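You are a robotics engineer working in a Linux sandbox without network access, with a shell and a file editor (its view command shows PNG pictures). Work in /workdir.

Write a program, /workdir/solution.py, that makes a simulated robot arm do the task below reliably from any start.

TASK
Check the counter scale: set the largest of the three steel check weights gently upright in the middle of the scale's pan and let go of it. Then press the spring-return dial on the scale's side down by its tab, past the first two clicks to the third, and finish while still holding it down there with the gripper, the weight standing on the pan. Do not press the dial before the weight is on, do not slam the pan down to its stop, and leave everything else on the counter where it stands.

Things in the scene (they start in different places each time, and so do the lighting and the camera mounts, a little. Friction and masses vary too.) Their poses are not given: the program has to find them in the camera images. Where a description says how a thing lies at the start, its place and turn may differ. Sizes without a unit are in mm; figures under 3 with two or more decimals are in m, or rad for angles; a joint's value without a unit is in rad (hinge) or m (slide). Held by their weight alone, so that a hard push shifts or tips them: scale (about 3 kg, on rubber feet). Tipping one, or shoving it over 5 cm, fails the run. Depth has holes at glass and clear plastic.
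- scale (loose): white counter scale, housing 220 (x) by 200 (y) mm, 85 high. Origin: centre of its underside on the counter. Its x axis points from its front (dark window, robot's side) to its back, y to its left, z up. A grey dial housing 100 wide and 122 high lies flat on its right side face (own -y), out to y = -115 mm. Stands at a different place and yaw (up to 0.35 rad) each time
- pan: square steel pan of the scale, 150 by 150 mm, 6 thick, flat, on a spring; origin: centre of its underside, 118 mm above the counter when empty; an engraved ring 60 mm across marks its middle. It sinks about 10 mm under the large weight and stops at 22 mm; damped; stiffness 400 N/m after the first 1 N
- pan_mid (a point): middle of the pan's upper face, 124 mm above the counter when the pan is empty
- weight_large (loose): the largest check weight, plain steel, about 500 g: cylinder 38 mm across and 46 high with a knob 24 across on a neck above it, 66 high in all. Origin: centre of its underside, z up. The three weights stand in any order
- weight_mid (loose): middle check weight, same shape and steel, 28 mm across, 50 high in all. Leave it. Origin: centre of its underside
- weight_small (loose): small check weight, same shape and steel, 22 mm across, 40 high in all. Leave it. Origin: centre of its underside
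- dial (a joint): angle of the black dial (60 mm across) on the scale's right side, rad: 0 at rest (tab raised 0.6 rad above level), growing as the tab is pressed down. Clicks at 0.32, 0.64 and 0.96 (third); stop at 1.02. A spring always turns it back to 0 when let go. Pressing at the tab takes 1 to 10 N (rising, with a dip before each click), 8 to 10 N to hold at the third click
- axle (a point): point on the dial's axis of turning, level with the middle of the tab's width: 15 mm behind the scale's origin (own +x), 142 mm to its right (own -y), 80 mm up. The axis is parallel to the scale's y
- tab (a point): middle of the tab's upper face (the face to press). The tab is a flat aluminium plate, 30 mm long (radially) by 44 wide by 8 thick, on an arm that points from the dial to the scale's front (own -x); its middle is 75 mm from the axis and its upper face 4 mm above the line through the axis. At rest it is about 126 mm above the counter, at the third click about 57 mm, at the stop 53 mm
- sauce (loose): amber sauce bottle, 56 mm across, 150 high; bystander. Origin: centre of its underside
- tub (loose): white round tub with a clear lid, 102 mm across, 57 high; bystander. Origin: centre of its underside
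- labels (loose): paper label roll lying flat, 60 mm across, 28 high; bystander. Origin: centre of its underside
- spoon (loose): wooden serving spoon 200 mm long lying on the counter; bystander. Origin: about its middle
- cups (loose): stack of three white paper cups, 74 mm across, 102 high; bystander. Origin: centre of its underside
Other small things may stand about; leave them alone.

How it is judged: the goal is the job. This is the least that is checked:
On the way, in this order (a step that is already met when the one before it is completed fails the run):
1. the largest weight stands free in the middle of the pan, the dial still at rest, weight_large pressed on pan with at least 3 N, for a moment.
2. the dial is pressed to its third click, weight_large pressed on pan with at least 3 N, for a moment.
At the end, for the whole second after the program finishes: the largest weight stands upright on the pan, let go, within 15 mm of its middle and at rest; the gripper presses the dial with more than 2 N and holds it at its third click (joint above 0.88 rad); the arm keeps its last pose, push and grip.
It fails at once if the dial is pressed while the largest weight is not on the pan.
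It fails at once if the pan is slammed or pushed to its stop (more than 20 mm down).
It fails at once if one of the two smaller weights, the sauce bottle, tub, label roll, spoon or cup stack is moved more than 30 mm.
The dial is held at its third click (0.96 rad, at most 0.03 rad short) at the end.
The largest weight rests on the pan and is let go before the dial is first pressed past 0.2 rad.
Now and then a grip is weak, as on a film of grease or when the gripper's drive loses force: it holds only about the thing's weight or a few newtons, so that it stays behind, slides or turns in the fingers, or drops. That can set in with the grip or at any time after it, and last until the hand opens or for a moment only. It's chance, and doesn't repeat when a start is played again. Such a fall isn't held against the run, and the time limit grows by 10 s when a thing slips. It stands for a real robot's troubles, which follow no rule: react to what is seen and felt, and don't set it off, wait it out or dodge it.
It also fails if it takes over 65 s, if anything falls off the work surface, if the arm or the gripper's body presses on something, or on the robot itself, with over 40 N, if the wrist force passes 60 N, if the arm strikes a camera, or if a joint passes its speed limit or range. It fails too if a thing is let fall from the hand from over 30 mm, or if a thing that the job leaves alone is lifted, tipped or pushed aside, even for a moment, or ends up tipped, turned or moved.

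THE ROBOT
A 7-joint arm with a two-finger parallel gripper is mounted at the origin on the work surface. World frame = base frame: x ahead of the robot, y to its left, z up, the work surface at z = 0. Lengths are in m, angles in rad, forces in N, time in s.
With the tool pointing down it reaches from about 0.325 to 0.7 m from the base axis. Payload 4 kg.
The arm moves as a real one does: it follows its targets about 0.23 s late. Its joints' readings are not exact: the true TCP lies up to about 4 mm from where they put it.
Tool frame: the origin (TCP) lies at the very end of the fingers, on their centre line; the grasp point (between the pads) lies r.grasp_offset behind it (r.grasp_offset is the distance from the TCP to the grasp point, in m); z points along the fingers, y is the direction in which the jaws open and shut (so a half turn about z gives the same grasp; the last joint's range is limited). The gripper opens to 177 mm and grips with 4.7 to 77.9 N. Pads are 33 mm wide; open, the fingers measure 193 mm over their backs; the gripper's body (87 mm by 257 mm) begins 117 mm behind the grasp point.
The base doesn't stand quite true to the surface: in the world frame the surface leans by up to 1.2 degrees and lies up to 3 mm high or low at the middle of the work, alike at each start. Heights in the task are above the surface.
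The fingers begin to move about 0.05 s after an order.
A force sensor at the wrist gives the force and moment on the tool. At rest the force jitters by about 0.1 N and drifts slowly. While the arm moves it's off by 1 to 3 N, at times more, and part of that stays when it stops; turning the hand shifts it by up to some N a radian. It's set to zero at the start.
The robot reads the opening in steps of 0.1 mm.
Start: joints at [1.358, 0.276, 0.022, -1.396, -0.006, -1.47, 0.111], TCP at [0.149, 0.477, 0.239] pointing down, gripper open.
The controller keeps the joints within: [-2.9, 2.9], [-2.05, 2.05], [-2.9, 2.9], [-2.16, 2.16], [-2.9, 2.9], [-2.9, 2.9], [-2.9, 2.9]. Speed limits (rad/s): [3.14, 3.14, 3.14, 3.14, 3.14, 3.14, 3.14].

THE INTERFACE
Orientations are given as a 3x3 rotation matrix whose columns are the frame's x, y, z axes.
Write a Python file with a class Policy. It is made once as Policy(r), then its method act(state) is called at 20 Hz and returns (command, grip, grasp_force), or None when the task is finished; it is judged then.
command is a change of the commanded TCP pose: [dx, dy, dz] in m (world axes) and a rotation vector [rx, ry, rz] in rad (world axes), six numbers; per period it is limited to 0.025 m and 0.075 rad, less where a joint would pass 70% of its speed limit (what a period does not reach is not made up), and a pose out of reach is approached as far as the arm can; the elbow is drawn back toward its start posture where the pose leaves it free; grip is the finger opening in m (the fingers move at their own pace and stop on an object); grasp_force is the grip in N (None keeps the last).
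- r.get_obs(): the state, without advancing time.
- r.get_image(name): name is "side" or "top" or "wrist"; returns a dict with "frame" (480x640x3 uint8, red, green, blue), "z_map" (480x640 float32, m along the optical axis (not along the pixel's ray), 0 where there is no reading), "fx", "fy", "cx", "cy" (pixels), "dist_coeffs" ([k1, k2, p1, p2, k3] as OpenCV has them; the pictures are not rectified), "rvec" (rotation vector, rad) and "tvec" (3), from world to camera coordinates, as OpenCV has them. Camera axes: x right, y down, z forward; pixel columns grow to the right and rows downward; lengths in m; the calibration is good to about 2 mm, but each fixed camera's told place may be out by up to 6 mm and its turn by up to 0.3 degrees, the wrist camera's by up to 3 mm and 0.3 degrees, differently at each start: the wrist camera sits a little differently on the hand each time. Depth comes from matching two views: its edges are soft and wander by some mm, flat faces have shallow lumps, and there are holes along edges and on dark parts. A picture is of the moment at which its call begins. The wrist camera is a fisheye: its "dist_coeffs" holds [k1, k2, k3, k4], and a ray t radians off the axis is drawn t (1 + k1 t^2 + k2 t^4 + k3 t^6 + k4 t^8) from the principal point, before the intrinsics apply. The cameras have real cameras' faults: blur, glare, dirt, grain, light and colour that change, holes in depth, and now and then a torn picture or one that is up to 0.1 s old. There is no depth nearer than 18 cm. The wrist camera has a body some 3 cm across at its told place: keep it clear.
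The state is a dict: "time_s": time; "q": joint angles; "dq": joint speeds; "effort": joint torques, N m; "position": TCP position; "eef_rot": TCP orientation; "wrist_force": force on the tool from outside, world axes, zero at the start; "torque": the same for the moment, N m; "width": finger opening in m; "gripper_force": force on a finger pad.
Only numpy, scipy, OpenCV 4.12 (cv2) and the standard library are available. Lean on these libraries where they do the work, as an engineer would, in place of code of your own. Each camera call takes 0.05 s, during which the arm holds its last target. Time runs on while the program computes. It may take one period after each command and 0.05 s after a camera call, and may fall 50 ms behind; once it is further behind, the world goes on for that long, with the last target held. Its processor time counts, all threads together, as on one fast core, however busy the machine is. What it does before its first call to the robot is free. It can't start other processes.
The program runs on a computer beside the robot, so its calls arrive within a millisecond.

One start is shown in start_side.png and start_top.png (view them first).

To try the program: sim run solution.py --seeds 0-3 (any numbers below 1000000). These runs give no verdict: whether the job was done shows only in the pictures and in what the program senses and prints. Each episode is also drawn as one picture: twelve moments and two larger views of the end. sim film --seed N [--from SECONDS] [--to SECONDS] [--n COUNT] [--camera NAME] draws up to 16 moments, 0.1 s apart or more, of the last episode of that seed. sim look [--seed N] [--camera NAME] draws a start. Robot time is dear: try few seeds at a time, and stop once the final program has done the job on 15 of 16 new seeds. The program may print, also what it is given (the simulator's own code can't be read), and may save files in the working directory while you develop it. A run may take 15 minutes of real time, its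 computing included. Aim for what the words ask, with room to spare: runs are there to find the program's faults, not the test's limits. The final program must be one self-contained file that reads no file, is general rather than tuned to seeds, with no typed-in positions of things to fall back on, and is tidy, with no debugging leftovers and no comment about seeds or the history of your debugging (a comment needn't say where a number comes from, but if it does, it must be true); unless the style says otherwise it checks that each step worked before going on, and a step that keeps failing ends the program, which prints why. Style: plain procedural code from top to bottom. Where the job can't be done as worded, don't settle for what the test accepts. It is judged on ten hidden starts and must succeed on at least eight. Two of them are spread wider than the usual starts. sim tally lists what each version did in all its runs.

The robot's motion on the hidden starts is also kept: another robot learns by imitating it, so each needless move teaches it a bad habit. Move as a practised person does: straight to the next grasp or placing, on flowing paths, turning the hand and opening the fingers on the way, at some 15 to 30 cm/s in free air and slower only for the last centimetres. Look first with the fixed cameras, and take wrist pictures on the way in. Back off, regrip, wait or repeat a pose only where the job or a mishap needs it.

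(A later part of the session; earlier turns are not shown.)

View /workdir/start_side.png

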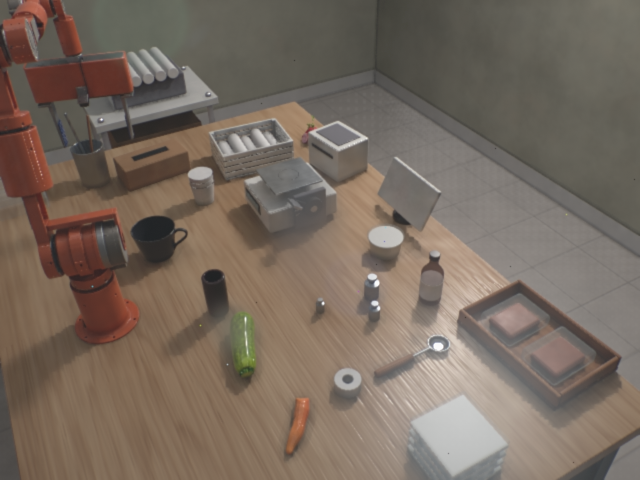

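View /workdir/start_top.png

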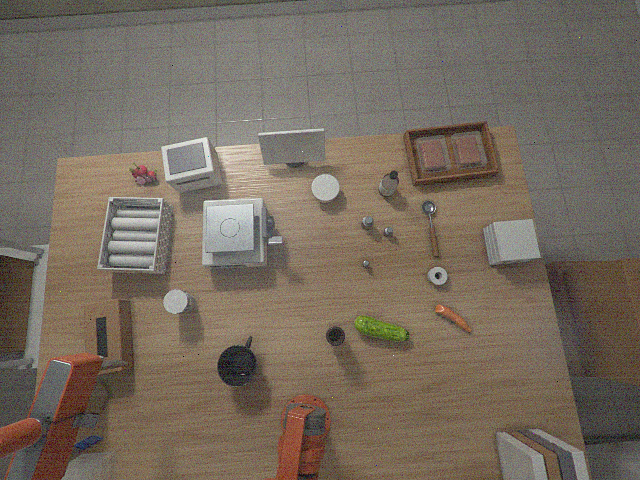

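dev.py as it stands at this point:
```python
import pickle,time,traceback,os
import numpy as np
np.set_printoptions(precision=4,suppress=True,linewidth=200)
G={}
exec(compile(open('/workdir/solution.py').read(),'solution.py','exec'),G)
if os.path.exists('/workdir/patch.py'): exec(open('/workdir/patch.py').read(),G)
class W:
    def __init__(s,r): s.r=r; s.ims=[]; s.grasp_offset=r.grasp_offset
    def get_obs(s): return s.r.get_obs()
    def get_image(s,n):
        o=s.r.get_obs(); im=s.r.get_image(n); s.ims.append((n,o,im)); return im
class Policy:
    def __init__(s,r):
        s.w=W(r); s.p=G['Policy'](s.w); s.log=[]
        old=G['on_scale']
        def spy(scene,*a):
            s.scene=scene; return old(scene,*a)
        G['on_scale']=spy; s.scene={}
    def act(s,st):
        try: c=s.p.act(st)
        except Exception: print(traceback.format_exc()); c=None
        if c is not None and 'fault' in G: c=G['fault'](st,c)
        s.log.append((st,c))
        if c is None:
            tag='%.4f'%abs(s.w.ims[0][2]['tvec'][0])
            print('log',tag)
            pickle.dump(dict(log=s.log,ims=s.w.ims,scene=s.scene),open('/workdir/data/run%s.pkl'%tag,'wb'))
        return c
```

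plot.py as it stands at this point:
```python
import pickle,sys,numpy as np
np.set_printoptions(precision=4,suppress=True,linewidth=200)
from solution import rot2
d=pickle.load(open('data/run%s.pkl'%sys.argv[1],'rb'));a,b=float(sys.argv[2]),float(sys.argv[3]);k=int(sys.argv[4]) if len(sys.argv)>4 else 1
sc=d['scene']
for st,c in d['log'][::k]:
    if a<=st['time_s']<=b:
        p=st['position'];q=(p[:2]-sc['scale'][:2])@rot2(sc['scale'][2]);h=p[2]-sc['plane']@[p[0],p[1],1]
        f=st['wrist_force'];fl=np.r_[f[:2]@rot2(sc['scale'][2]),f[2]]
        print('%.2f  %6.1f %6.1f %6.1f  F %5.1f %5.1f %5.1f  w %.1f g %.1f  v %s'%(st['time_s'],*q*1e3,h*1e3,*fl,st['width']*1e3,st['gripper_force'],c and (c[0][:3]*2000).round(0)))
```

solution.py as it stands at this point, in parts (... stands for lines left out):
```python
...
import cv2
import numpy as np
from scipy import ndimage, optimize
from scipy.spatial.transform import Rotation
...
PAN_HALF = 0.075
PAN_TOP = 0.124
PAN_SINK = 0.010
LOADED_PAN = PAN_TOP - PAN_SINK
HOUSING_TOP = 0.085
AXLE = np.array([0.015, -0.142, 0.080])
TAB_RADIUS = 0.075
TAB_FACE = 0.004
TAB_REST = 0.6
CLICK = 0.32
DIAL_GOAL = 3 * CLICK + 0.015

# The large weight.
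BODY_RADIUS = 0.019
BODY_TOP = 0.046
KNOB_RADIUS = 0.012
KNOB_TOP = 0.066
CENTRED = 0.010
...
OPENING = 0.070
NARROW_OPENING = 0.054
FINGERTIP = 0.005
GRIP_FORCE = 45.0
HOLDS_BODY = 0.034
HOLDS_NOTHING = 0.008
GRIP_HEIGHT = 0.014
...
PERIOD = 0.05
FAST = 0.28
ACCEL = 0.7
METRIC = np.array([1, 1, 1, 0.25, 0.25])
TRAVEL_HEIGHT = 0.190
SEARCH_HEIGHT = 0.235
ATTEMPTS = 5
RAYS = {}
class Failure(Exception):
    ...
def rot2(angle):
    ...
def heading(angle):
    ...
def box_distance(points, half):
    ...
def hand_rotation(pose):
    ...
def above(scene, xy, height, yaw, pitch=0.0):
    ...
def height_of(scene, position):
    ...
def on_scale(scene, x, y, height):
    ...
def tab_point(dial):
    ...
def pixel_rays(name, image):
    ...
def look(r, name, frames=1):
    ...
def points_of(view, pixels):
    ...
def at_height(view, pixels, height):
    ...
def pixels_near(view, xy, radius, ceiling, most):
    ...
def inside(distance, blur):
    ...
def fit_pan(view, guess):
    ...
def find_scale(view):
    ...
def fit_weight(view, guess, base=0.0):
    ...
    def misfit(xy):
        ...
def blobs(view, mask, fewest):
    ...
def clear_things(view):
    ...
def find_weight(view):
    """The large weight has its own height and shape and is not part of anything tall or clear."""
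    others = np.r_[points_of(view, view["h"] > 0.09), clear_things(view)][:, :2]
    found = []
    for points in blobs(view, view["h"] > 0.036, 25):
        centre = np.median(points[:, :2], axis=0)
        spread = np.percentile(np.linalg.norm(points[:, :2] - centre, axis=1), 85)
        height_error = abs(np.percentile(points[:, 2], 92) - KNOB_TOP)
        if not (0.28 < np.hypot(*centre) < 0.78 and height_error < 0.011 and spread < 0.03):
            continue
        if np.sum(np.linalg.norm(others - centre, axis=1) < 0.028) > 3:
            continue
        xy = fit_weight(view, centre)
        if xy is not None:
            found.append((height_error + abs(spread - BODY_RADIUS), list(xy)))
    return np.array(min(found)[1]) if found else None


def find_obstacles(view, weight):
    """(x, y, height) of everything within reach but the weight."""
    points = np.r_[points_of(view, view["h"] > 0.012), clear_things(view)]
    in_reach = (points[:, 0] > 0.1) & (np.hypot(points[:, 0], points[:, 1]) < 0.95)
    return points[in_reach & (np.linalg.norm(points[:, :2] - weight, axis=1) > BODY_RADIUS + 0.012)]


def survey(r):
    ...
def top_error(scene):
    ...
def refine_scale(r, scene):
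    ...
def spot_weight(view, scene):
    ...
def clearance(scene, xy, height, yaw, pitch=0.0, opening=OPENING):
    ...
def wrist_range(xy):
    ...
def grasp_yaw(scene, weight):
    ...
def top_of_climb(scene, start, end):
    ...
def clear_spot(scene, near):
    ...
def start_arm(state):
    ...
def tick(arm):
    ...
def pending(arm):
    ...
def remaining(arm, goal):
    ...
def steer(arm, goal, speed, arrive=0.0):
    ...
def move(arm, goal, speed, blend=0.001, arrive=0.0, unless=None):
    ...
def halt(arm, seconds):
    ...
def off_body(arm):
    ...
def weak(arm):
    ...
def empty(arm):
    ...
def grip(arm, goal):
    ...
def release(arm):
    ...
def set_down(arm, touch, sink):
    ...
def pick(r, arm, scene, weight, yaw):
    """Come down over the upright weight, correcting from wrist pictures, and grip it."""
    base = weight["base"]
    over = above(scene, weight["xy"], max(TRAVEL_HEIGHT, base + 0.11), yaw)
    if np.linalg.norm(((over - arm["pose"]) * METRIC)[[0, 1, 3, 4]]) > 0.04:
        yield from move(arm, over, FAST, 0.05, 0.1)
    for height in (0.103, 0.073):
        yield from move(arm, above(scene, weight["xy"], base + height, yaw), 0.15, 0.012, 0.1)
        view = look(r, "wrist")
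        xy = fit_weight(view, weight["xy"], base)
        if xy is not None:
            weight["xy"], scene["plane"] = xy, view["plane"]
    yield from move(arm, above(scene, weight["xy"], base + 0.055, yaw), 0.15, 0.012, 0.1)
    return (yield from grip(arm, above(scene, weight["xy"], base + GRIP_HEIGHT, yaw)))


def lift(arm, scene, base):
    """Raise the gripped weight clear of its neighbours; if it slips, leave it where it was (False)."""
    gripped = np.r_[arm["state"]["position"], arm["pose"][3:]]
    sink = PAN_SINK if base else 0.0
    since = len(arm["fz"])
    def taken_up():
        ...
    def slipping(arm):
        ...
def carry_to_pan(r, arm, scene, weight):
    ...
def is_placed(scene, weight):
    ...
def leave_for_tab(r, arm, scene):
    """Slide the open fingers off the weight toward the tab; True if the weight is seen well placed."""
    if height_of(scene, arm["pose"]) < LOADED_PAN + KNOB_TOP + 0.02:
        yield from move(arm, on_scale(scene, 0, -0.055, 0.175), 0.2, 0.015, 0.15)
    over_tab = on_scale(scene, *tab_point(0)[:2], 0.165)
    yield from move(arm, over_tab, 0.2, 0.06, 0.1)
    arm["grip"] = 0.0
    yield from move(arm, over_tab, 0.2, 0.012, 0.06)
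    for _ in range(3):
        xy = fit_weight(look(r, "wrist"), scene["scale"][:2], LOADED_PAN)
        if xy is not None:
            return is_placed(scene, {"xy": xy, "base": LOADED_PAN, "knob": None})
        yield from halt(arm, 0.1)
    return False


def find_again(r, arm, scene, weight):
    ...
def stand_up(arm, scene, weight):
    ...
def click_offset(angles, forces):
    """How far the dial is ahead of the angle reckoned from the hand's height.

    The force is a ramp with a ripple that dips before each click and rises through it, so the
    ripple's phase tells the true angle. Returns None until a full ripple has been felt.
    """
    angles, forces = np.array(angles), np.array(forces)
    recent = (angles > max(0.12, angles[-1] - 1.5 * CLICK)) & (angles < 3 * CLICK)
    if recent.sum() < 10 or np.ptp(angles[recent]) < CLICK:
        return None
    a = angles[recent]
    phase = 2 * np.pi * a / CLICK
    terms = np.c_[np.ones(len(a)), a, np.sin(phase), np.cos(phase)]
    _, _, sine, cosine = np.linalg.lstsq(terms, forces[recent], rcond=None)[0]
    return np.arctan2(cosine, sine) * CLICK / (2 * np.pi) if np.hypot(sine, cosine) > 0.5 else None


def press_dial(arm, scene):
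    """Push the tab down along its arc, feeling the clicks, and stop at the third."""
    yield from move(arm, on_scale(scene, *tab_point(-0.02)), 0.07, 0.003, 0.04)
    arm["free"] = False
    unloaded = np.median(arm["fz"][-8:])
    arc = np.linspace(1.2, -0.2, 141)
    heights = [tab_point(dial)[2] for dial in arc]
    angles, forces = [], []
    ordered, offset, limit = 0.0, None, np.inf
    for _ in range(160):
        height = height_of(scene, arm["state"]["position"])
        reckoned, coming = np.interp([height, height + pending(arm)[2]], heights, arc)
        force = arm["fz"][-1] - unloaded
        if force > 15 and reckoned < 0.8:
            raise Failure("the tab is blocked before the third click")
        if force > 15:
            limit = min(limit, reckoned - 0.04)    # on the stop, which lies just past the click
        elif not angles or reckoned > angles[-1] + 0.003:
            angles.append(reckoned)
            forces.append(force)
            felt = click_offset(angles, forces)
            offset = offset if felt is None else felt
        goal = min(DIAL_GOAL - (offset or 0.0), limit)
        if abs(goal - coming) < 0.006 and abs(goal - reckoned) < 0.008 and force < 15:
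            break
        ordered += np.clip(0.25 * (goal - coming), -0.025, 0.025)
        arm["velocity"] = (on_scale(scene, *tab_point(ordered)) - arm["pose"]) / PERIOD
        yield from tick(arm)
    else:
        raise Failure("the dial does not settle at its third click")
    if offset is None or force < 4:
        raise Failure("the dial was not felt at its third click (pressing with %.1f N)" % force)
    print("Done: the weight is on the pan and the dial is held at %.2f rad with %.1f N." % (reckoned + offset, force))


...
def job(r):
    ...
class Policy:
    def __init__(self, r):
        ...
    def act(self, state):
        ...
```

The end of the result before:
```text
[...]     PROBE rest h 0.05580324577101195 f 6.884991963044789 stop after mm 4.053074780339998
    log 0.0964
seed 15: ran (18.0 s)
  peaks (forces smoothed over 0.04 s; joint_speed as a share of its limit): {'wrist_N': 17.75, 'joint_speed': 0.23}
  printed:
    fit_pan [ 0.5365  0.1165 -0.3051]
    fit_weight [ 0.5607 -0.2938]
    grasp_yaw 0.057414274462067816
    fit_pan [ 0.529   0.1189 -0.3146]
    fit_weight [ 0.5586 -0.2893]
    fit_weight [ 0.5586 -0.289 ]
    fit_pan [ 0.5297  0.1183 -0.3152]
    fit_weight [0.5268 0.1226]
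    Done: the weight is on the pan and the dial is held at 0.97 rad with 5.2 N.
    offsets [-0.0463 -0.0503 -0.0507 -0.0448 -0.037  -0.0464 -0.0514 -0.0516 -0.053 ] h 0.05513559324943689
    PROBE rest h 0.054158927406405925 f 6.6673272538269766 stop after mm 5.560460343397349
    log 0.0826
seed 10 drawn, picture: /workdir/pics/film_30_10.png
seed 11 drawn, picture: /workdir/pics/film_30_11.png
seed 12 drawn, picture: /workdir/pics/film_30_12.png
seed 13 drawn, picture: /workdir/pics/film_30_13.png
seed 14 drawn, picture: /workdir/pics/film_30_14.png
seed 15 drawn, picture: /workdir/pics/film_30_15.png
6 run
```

```bash
cd /workdir; cat > t7.py <<'E'
import pickle,glob,time
from solution import *
np.set_printoptions(precision=3,suppress=True,linewidth=200)
img=np.full((1000,1400,3),255,np.uint8)
for j,tag in enumerate('0.1057 0.0986 0.0398 0.0686 0.0964 0.0826 0.1042 0.1232 0.1172'.split()):
    d=pickle.load(open(f'data/run{tag}.pkl','rb'));sc=d['scene']
    L=[st for st,c in d['log']];H=np.array([height_of(sc,s['position']) for s in L]);F=np.array([s['wrist_force'] for s in L]);g=np.array([s['gripper_force'] for s in L])
    i=np.flatnonzero(H>.135)[-1];f0=np.median(F[i-6:i+1],axis=0);H=H[i:];F=F[i:]-f0;g=g[i:];F[:,:2]=F[:,:2]@rot2(sc['scale'][2])
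    k=len(H)-1
    while F[k,2]>F[-12:-6,2].mean()+1.2:k-=1
    stop=H[k]-.0001
    arc=np.linspace(1.2,-.2,141);hs=[tab_point(a)[2] for a in arc];a=np.interp(H,hs,arc);off=1.02-np.interp(stop,hs,arc)
    o=[]
    for lo,hi in((.1,.48),(.3,.68),(.5,.88),(.5,.96),(.6,.98)):
        m=(a+off>lo)&(a+off<hi)&(np.r_[1,np.diff(a)]>.003);p=2*np.pi*a[m]/CLICK
        A=np.c_[np.ones(m.sum()),a[m],np.sin(p),np.cos(p)];c=np.linalg.lstsq(A,F[m,2],rcond=None)[0];o.append(np.arctan2(c[3],c[2])*CLICK/2/np.pi-off)
    print(tag,'true off %.3f'%off,'err',np.array(o),'contact',(a+off)[np.argmax(F[:,2]>1.5)].round(3),'Fx',F[k-5,0].round(1),'final',(a+off)[k-20].round(3))
    for col,y in(((0,0,0),F[:,2]),((0,0,255),-F[:,0])):
        cv2.polylines(img,[np.int32(np.c_[20+(j%3)*460+(a+off)*400,(j//3)*330+300-y*20])],False,col,1)
    for x in(.32,.64,.96):cv2.line(img,(int(20+(j%3)*460+x*400),(j//3)*330+50),(int(20+(j%3)*460+x*400),(j//3)*330+300),(0,180,0))
cv2.imwrite('pics/f.png',img)
E
python3 t7.py
```

View /workdir/pics/f.png

```text
0.1057 true off -0.063 err [0.054 0.043 0.023 0.017 0.015] contact -0.095 Fx -6.0 final 0.961
0.0986 true off -0.059 err [0.036 0.026 0.011 0.006 0.005] contact -0.046 Fx -4.9 final 0.974
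0.0398 true off -0.080 err [0.045 0.034 0.014 0.008 0.006] contact -0.069 Fx -6.0 final 0.96
0.0686 true off -0.051 err [0.022 0.017 0.014 0.006 0.006] contact -0.046 Fx -5.9 final 0.966
0.0964 true off -0.053 err [0.035 0.03  0.014 0.008 0.009] contact -0.059 Fx -6.3 final 0.96
0.0826 true off -0.106 err [0.052 0.061 0.038 0.031 0.03 ] contact -0.096 Fx -5.2 final 0.956
0.1042 true off -0.091 err [0.043 0.034 0.02  0.007 0.004] contact -0.071 Fx -7.5 final 0.974
0.1232 true off -0.069 err [0.034 0.035 0.016 0.009 0.004] contact -0.059 Fx -4.9 final 0.968
0.1172 true off 0.009 err [ 0.014  0.016  0.004  0.001 -0.   ] contact -0.039 Fx -2.6 final 0.962
```

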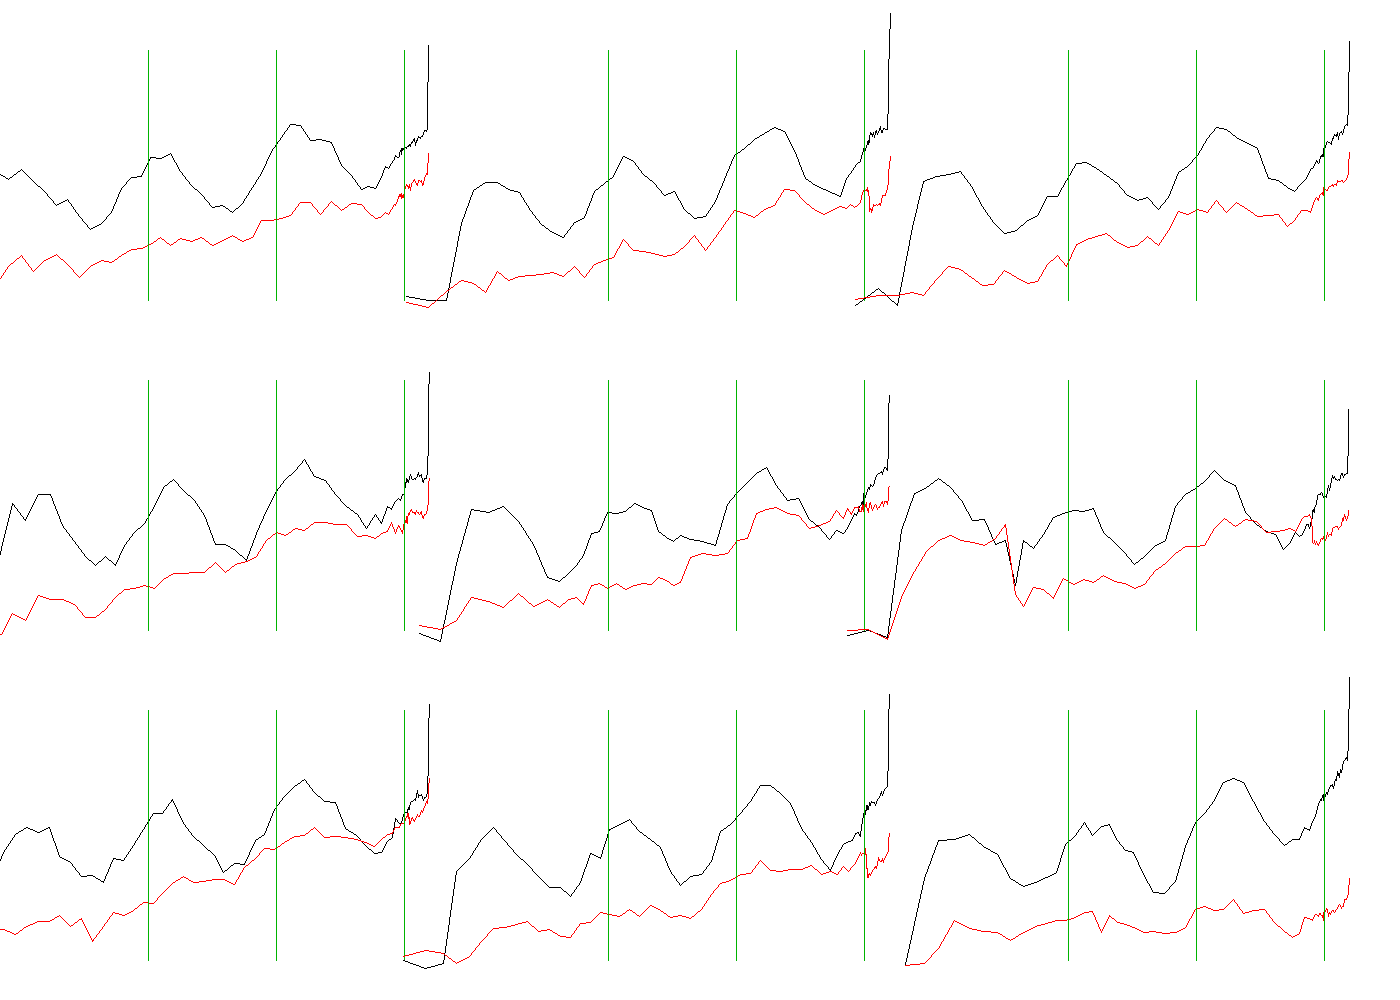

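```bash
cd /workdir; python3 - <<'E'
s=open('solution.py').read()
def rep(a,b):
    global s
    assert s.count(a)==1,a
    s=s.replace(a,b)
rep("DIAL_GOAL = 3 * CLICK + 0.015","DIAL_GOAL = 3 * CLICK + 0.022    # safely into the third click, short of the stop")
rep("recent = (angles > max(0.12, angles[-1] - 1.5 * CLICK)) & (angles < 3 * CLICK)","recent = angles > max(0.12, angles[-1] - 1.4 * CLICK)")
rep("elif not angles or reckoned > angles[-1] + 0.003:","elif not angles or angles[-1] + 0.003 < reckoned < 3 * CLICK - (offset or 0.0):")
rep('''    """Slide the open fingers off the weight toward the tab; True if the weight is seen well placed."""
    if height_of(scene, arm["pose"]) < LOADED_PAN + KNOB_TOP + 0.02:
''','''    """Slide the open fingers off the weight toward the tab; True if the weight is seen well placed."""
    released_at = arm["state"]["position"]
    just_released = height_of(scene, released_at) < LOADED_PAN + KNOB_TOP
    if just_released:
''')
rep('''        if xy is not None:
            return is_placed(scene, {"xy": xy, "base": LOADED_PAN, "knob": None})
        yield from halt(arm, 0.1)
    return False
''','''        if xy is not None:
            break
        yield from halt(arm, 0.1)
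    if xy is None or not is_placed(scene, {"xy": xy, "base": LOADED_PAN, "knob": None}):
        return False
    if just_released:
        # The weight stands where the jaws centred it, which shows the camera's error along them.
        jaws = heading(scene["scale"][2])
        error = np.clip((xy - released_at[:2]) @ jaws, -0.005, 0.005)
        scene["scale"] = scene["scale"] - [*(error * jaws), 0]
    return True
''')
open('solution.py','w').write(s)
E
sim run dev.py --seeds 15,10,4,16 2>&1 | grep -v "fit_\|offsets\|drawn"
```

```text
seed 15: ran (17.55 s)
  peaks (forces smoothed over 0.04 s; joint_speed as a share of its limit): {'wrist_N': 19.81, 'joint_speed': 0.23}
  printed:
    grasp_yaw 0.057414274462067816
    Done: the weight is on the pan and the dial is held at 0.98 rad with 5.9 N.
    PROBE rest h 0.053371175533705066 f 7.985364953865915 stop after mm 3.335501399910866
    log 0.0826
seed 10: ran (16.4 s, 0.05 s of it while the program computed)
  peaks (forces smoothed over 0.04 s; joint_speed as a share of its limit): {'wrist_N': 20.34, 'joint_speed': 0.25}
  printed:
    grasp_yaw 1.2962329649813822
    Done: the weight is on the pan and the dial is held at 0.97 rad with 7.7 N.
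    PROBE rest h 0.055202905592389634 f 8.293036637044871 stop after mm 2.650080795798107
    log 0.1057
seed 4: ran (16.4 s)
  peaks (forces smoothed over 0.04 s; joint_speed as a share of its limit): {'wrist_N': 19.76, 'joint_speed': 0.34}
  printed:
    grasp_yaw 1.2829613892038094
    Done: the weight is on the pan and the dial is held at 0.97 rad with 9.1 N.
    PROBE rest h 0.05796758015027387 f 9.664049099127142 stop after mm 2.2440224856997566
    log 0.1172
seed 16: ran (16.95 s)
  peaks (forces smoothed over 0.04 s; joint_speed as a share of its limit): {'wrist_N': 20.11, 'joint_speed': 0.31}
  printed:
    grasp_yaw 0.8704662221821575
    Done: the weight is on the pan and the dial is held at 0.97 rad with 7.4 N.
    PROBE rest h 0.054592459253040536 f 8.336215712644597 stop after mm 2.655164697417743
    log 0.1242
4 run
```

```bash
cd /workdir; python3 - <<'E'
s=open('solution.py').read()
s=s.replace("3 * CLICK + 0.022","3 * CLICK + 0.018")
a='''            raise Failure("the tab is blocked before the third click")'''
assert a in s
s=s.replace(a,'''            arm["velocity"] = np.zeros(5)
            yield from move(arm, arm["pose"] + [0, 0, 0.04, 0, 0], 0.15)
'''+a)
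open('solution.py','w').write(s)
E
t(){ (cat patch0.py patch_fault.py; echo "$1") > patch.py; echo "=== $1"; sim run dev.py --seeds $2 | grep -v "offsets\|drawn\|grasp_yaw\|fit_pan"; }
t 'TRIG=lambda d,st:True; DUR=.45' 17
t 'TRIG=lambda d,st:d[2]>0.012; DUR=.04' 18
t 'TRIG=lambda d,st:d[1]>0.05; DUR=.04' 19
t 'TRIG=lambda d,st:d[1]>0.2 and d[2]<.15; DUR=.3' 12
t 'TRIG=lambda d,st:d[1]>0.04; DUR=.3' 3,11
```

```text
=== TRIG=lambda d,st:True; DUR=.45
seed 17: ran (18.05 s)
  peaks (forces smoothed over 0.04 s; joint_speed as a share of its limit): {'wrist_N': 10.31, 'joint_speed': 0.45}
  printed:
    fit_weight [ 0.393  -0.3349]
    fit_weight [ 0.3973 -0.3376]
    fit_weight [ 0.3966 -0.3379]
    FAULT at 5.35 [ 0.3966 -0.3375  0.0225]
    The weight is not on the middle of the pan yet: looking for it.
    fit_weight [ 0.3948 -0.3376]
    fit_weight [ 0.3951 -0.3377]
    fit_weight [ 0.3949 -0.3379]
    fit_weight [0.5752 0.1395]
    Done: the weight is on the pan and the dial is held at 0.97 rad with 7.4 N.
    log 0.0672
1 run
=== TRIG=lambda d,st:d[2]>0.012; DUR=.04
seed 18: ran (14.1 s)
  peaks (forces smoothed over 0.04 s; joint_speed as a share of its limit): {'wrist_N': 9.85, 'joint_speed': 0.22}
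  printed:
    fit_weight [ 0.5945 -0.2495]
    fit_weight [ 0.5884 -0.2508]
    fit_weight [ 0.5886 -0.2508]
    FAULT at 5.75 [ 0.5837 -0.2488  0.0383]
    fit_weight [0.5183 0.0576]
    Done: the weight is on the pan and the dial is held at 0.97 rad with 6.3 N.
    log 0.0765
1 run
=== TRIG=lambda d,st:d[1]>0.05; DUR=.04
seed 19: ran (33.12 s, 0.17 s of it while the program computed)
  peaks (forces smoothed over 0.04 s; joint_speed as a share of its limit): {'wrist_N': 10.4, 'joint_speed': 0.35}
  printed:
    fit_weight [ 0.5205 -0.2021]
    fit_weight [ 0.5112 -0.2031]
    fit_weight [ 0.5114 -0.2031]
    FAULT at 6.15 [ 0.5242 -0.1486  0.1695]
    The weight is not on the middle of the pan yet: looking for it.
    spot_weight {'xy': array([ 0.6105, -0.1038], dtype=float32), 'base': 0.0, 'knob': np.float64(1.7875109761498118)}
    spot_weight {'xy': array([ 0.5984, -0.1127], dtype=float32), 'base': 0.0, 'knob': np.float64(-0.2871619197188216)}
    spot_weight {'xy': array([ 0.5983, -0.1117], dtype=float32), 'base': 0.0, 'knob': np.float64(-0.18615179949607957)}
    clear_spot (array([ 0.3595, -0.3028]), np.float64(0.8707963267948965))
    Stopped: the weight does not come to rest on the surface
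    log 0.0715
1 run
=== TRIG=lambda d,st:d[1]>0.2 and d[2]<.15; DUR=.3
seed 12: ran (13.5 s)
  peaks (forces smoothed over 0.04 s; joint_speed as a share of its limit): {'wrist_N': 10.22, 'joint_speed': 0.29}
  printed:
    fit_weight [ 0.5318 -0.1065]
    fit_weight [ 0.5273 -0.1077]
    fit_weight [ 0.5277 -0.1077]
    FAULT at 7.65 [0.5974 0.2352 0.1701]
    fit_weight [0.5945 0.2347]
    Done: the weight is on the pan and the dial is held at 0.97 rad with 7.1 N.
    log 0.0398
1 run
=== TRIG=lambda d,st:d[1]>0.04; DUR=.3
seed 3: ran (33.22 s, 0.23 s of it while the program computed)
  peaks (forces smoothed over 0.04 s; joint_speed as a share of its limit): {'wrist_N': 8.64, 'joint_speed': 0.36}
  printed:
    fit_weight [ 0.5033 -0.3185]
    fit_weight [ 0.4994 -0.3142]
    fit_weight [ 0.4993 -0.3145]
    FAULT at 6.45 [ 0.5128 -0.265   0.1484]
    The weight is not on the middle of the pan yet: looking for it.
    spot_weight None
    fit_weight None
    fit_weight None
    fit_weight None
    spot_weight {'xy': array([ 0.5953, -0.1937], dtype=float32), 'base': 0.0, 'knob': np.float64(-0.014363263360456227)}
    spot_weight {'xy': array([ 0.5917, -0.1846], dtype=float32), 'base': 0.0, 'knob': np.float64(0.42088353068260664)}
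    spot_weight {'xy': array([ 0.5921, -0.1846], dtype=float32), 'base': 0.0, 'knob': np.float64(0.475475877012718)}
    clear_spot (array([ 0.3595, -0.3028]), np.float64(0.8707963267948965))
    Stopped: the weight does not come to rest on the surface
    log 0.0741
seed 11: ran (35.61 s, 0.16 s of it while the program computed)
  peaks (forces smoothed over 0.04 s; joint_speed as a share of its limit): {'wrist_N': 11.37, 'joint_speed': 0.36}
  printed:
    fit_weight [ 0.5773 -0.3637]
    fit_weight [ 0.5813 -0.3606]
    fit_weight [ 0.5812 -0.3607]
    FAULT at 6.75 [ 0.5737 -0.3126  0.1415]
    The weight is not on the middle of the pan yet: looking for it.
    spot_weight None
    fit_weight None
    spot_weight {'xy': array([ 0.5298, -0.2305], dtype=float32), 'base': 0.0, 'knob': np.float64(2.444295479210578)}
    spot_weight {'xy': array([ 0.5294, -0.2221], dtype=float32), 'base': 0.0, 'knob': np.float64(2.29818168330638)}
    spot_weight {'xy': array([ 0.5302, -0.2226], dtype=float32), 'base': 0.0, 'knob': np.float64(2.162563477584901)}
    clear_spot (array([ 0.4704, -0.3218]), np.float64(0.9707963267948965))
    Stopped: the weight does not come to rest on the surface
    log 0.0986
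2 run
```

```bash
cd /workdir; python3 plot.py 0.0715 18 26 3; python3 - <<'E'
import pickle,numpy as np
d=pickle.load(open('/workdir/data/run0.0715.pkl','rb'))
for st,c in d['log'][::12]:
    if 16<st['time_s']<25: print(round(st['time_s'],2),st['q'].round(2),st['eef_rot'][:,2].round(3))
E
```

```text
18.12   -87.3 -456.3    7.6  F   1.3  -0.1  -0.8  w 70.0 g 0.0  v [ 0. -0.  2.]
18.27   -89.7 -455.6    8.3  F  -0.0  -0.0  -0.8  w 70.0 g 0.0  v [ 0. -0.  2.]
18.43   -89.6 -455.6   10.7  F   0.7   0.4  -0.5  w 70.0 g 0.0  v [ 0. -1.  2.]
18.57   -88.9 -456.0   13.7  F   0.6  -0.2  -0.7  w 70.0 g 0.0  v [ 1. -1.  2.]
18.73   -87.4 -456.0   17.1  F  -0.2   0.0  -0.5  w 70.0 g 0.0  v [ 0. -0.  1.]
18.88   -85.3 -455.2   20.3  F  -0.1   0.6  -1.1  w 70.0 g 0.0  v [-0.  0. -4.]
19.02   -84.3 -456.8   21.8  F   0.8   0.3  -1.1  w 48.3 g 0.0  v [-0.  0. -0.]
19.18   -84.2 -458.5   21.7  F  -0.3   2.4   2.8  w 36.7 g 45.0  v [-0. -0.  7.]
19.32   -84.0 -459.2   21.9  F  -0.1   0.8  -5.1  w 36.7 g 44.9  v [-0. -0. 10.]
19.48   -85.5 -460.4   29.2  F   0.4   0.8  -5.8  w 36.7 g 44.9  v [-0. -0.  5.]
19.62   -83.3 -460.0   42.6  F   0.2  -0.0  -5.3  w 36.7 g 44.9  v [-0. -0.  0.]
19.77   -82.0 -458.4   52.1  F   0.2  -0.4  -5.3  w 36.7 g 44.9  v [ 0.  0. -0.]
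19.93   -83.1 -459.1   54.8  F  -0.3   0.0  -5.3  w 36.7 g 44.9  v [ 0.  0. -0.]
20.07   -84.2 -459.5   54.9  F   0.2  -0.1  -6.6  w 36.7 g 44.9  v [ 0.  0. -0.]
20.23   -85.2 -459.7   54.4  F   1.0   0.7  -5.4  w 36.7 g 44.9  v [ 0.  0. -0.]
20.38   -86.2 -459.9   53.6  F  -0.3   1.3  -4.7  w 36.7 g 44.9  v [ 0.  0. -0.]
20.52   -87.6 -460.1   52.6  F   1.0   1.3  -6.0  w 36.7 g 44.9  v [ 0.  0. -0.]
20.68   -91.3 -459.6   50.3  F  -1.2   0.5  -6.0  w 36.7 g 44.9  v [ 0.  0. -0.]
20.82   -90.1 -460.3   49.9  F   0.3   0.5  -6.0  w 36.7 g 44.9  v [ 0.  0. -0.]
20.98   -89.5 -460.5   51.3  F   0.2   0.0  -5.2  w 36.7 g 44.9  v [ 0.  0. -0.]
21.12   -90.1 -461.4   50.5  F   0.7   0.3  -4.7  w 36.7 g 44.9  v [ 0.  0. -0.]
21.27   -89.8 -461.3   49.6  F  -0.3   0.2  -5.5  w 36.7 g 44.9  v [ 0.  0. -0.]
21.43   -89.4 -461.5   48.7  F   0.0  -0.3  -5.2  w 36.7 g 44.9  v [ 0.  0. -0.]
21.57   -90.3 -463.9   47.8  F   0.4   0.2  -5.5  w 36.7 g 44.9  v [ 0.  0. -3.]
21.73   -90.4 -465.3   47.0  F   0.0  -0.6  -5.3  w 36.7 g 44.9  v [-0. -0. -7.]
21.88   -87.3 -463.0   42.7  F   0.7  -0.6  -5.2  w 36.7 g 44.9  v [-0. -0. -1.]
22.02   -85.9 -460.0   38.5  F  -0.5   0.4  -4.7  w 36.7 g 44.9  v [-0. -0. -1.]
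22.18   -83.9 -460.5   35.0  F   0.8  -0.1  -5.6  w 36.7 g 44.9  v [-0. -0. -1.]
22.32   -83.2 -460.2   32.3  F   0.2   0.1  -5.3  w 36.7 g 44.9  v [-0. -0. -1.]
22.48   -83.0 -459.5   29.9  F   0.1  -0.1  -5.2  w 36.7 g 44.9  v [-0. -0. -0.]
22.62   -83.3 -459.3   28.3  F   0.1   0.0  -5.2  w 36.7 g 44.9  v [-0. -0. -0.]
22.77   -83.6 -459.4   27.5  F   0.2   0.2  -5.2  w 36.7 g 44.9  v [-0. -0. -0.]
22.93   -83.7 -459.4   27.2  F   0.1   0.2  -5.2  w 36.7 g 44.9  v [-0. -0. -0.]
23.07   -83.8 -459.4   27.0  F   0.2   0.1  -5.2  w 36.7 g 44.9  v [-0. -0. -0.]
23.23   -83.9 -459.3   26.9  F   0.2   0.2  -5.2  w 36.7 g 44.9  v [-0. -0. -0.]
23.38   -84.0 -459.3   26.7  F   0.1   0.2  -5.2  w 36.7 g 44.9  v [ 0.  0. -0.]
23.52   -84.0 -459.2   26.6  F   0.2   0.2  -5.3  w 36.7 g 44.9  v [ 0.  0. -0.]
23.68   -84.0 -459.2   26.5  F   0.1   0.2  -5.2  w 36.7 g 44.9  v [ 0.  0. -0.]
23.82   -84.1 -459.1   26.4  F   0.2   0.0  -5.2  w 36.7 g 44.9  v [ 0.  0. -0.]
23.98   -84.1 -459.1   26.3  F   0.3   0.2  -5.1  w 36.7 g 44.9  v [ 0.  0. -0.]
24.12   -84.1 -459.1   26.4  F   0.5   0.1  -5.3  w 36.7 g 44.9  v [ 0.  0. -0.]
24.27   -84.0 -459.3   26.8  F   0.1   0.3  -5.2  w 36.7 g 44.9  v [0. 0. 0.]
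24.43   -83.9 -459.4   27.0  F   0.2   0.1  -5.5  w 36.7 g 44.9  v [0. 0. 0.]
24.57   -83.9 -459.4   27.0  F   0.3   0.3  -5.5  w 36.7 g 44.9  v [0. 0. 0.]
24.73   -83.9 -459.4   27.1  F   0.3   0.1  -5.4  w 36.7 g 44.9  v [0. 0. 0.]
24.88   -83.9 -459.4   27.1  F   0.4   0.2  -5.4  w 36.7 g 44.9  v [0. 0. 0.]
25.02   -83.9 -459.4   27.1  F   0.3   0.1  -5.3  w 36.7 g 44.9  v [0. 0. 0.]
25.18   -83.9 -459.4   27.1  F   0.3   0.2  -5.4  w 36.7 g 44.9  v [0. 0. 0.]
25.32   -83.9 -459.4   27.1  F   0.4   0.3  -5.4  w 36.7 g 44.9  v [0. 0. 0.]
25.48   -83.9 -459.4   27.1  F   0.3   0.2  -5.3  w 36.7 g 44.9  v [0. 0. 0.]
25.62   -83.9 -459.4   27.1  F   0.3   0.2  -5.3  w 36.7 g 44.9  v [0. 0. 0.]
25.77   -83.9 -459.4   27.1  F   0.3   0.1  -5.3  w 36.7 g 44.9  v [0. 0. 0.]
25.93   -83.9 -459.4   27.1  F   0.3   0.2  -5.3  w 36.7 g 44.9  v [0. 0. 0.]
16.18 [-0.58  0.26 -0.01 -1.66  0.   -1.21 -1.47] [ 0.001 -0.003 -1.   ]
16.77 [-0.57  0.38 -0.02 -1.83  0.01 -0.93 -1.48] [ 0.001 -0.001 -1.   ]
17.38 [-0.56  0.42 -0.03 -1.85  0.02 -0.87 -1.47] [ 0. -0. -1.]
17.98 [-0.47  0.43 -0.07 -1.86 -0.06 -0.87 -1.35] [-0.049 -0.059 -0.997]
18.57 [-0.08  0.6  -0.2  -1.81 -0.41 -1.03 -0.85] [-0.326 -0.371 -0.869]
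19.18 [ 0.06  0.75 -0.22 -1.74 -0.53 -1.18 -0.68] [-0.453 -0.537 -0.712]
19.77 [ 0.02  0.66 -0.21 -1.73 -0.51 -1.21 -0.74] [-0.422 -0.504 -0.754]
20.38 [-0.28  0.43 -0.13 -1.79 -0.24 -1.03 -1.14] [-0.184 -0.201 -0.962]
20.98 [-0.75  0.38 -0.01 -1.76  0.23 -1.04 -1.75] [ 0.118  0.16  -0.98 ]
21.57 [-1.17  0.56  0.11 -1.65  0.57 -1.26 -2.2 ] [ 0.384  0.468 -0.796]
22.18 [-1.26  0.65  0.16 -1.63  0.63 -1.3  -2.29] [ 0.454  0.54  -0.709]
22.77 [-1.28  0.66  0.18 -1.63  0.62 -1.28 -2.3 ] [ 0.456  0.541 -0.707]
23.38 [-1.28  0.66  0.19 -1.64  0.62 -1.28 -2.29] [ 0.455  0.541 -0.707]
23.98 [-1.29  0.66  0.2  -1.64  0.61 -1.28 -2.29] [ 0.455  0.542 -0.706]
24.57 [-1.29  0.66  0.21 -1.64  0.61 -1.27 -2.29] [ 0.456  0.541 -0.707]
```

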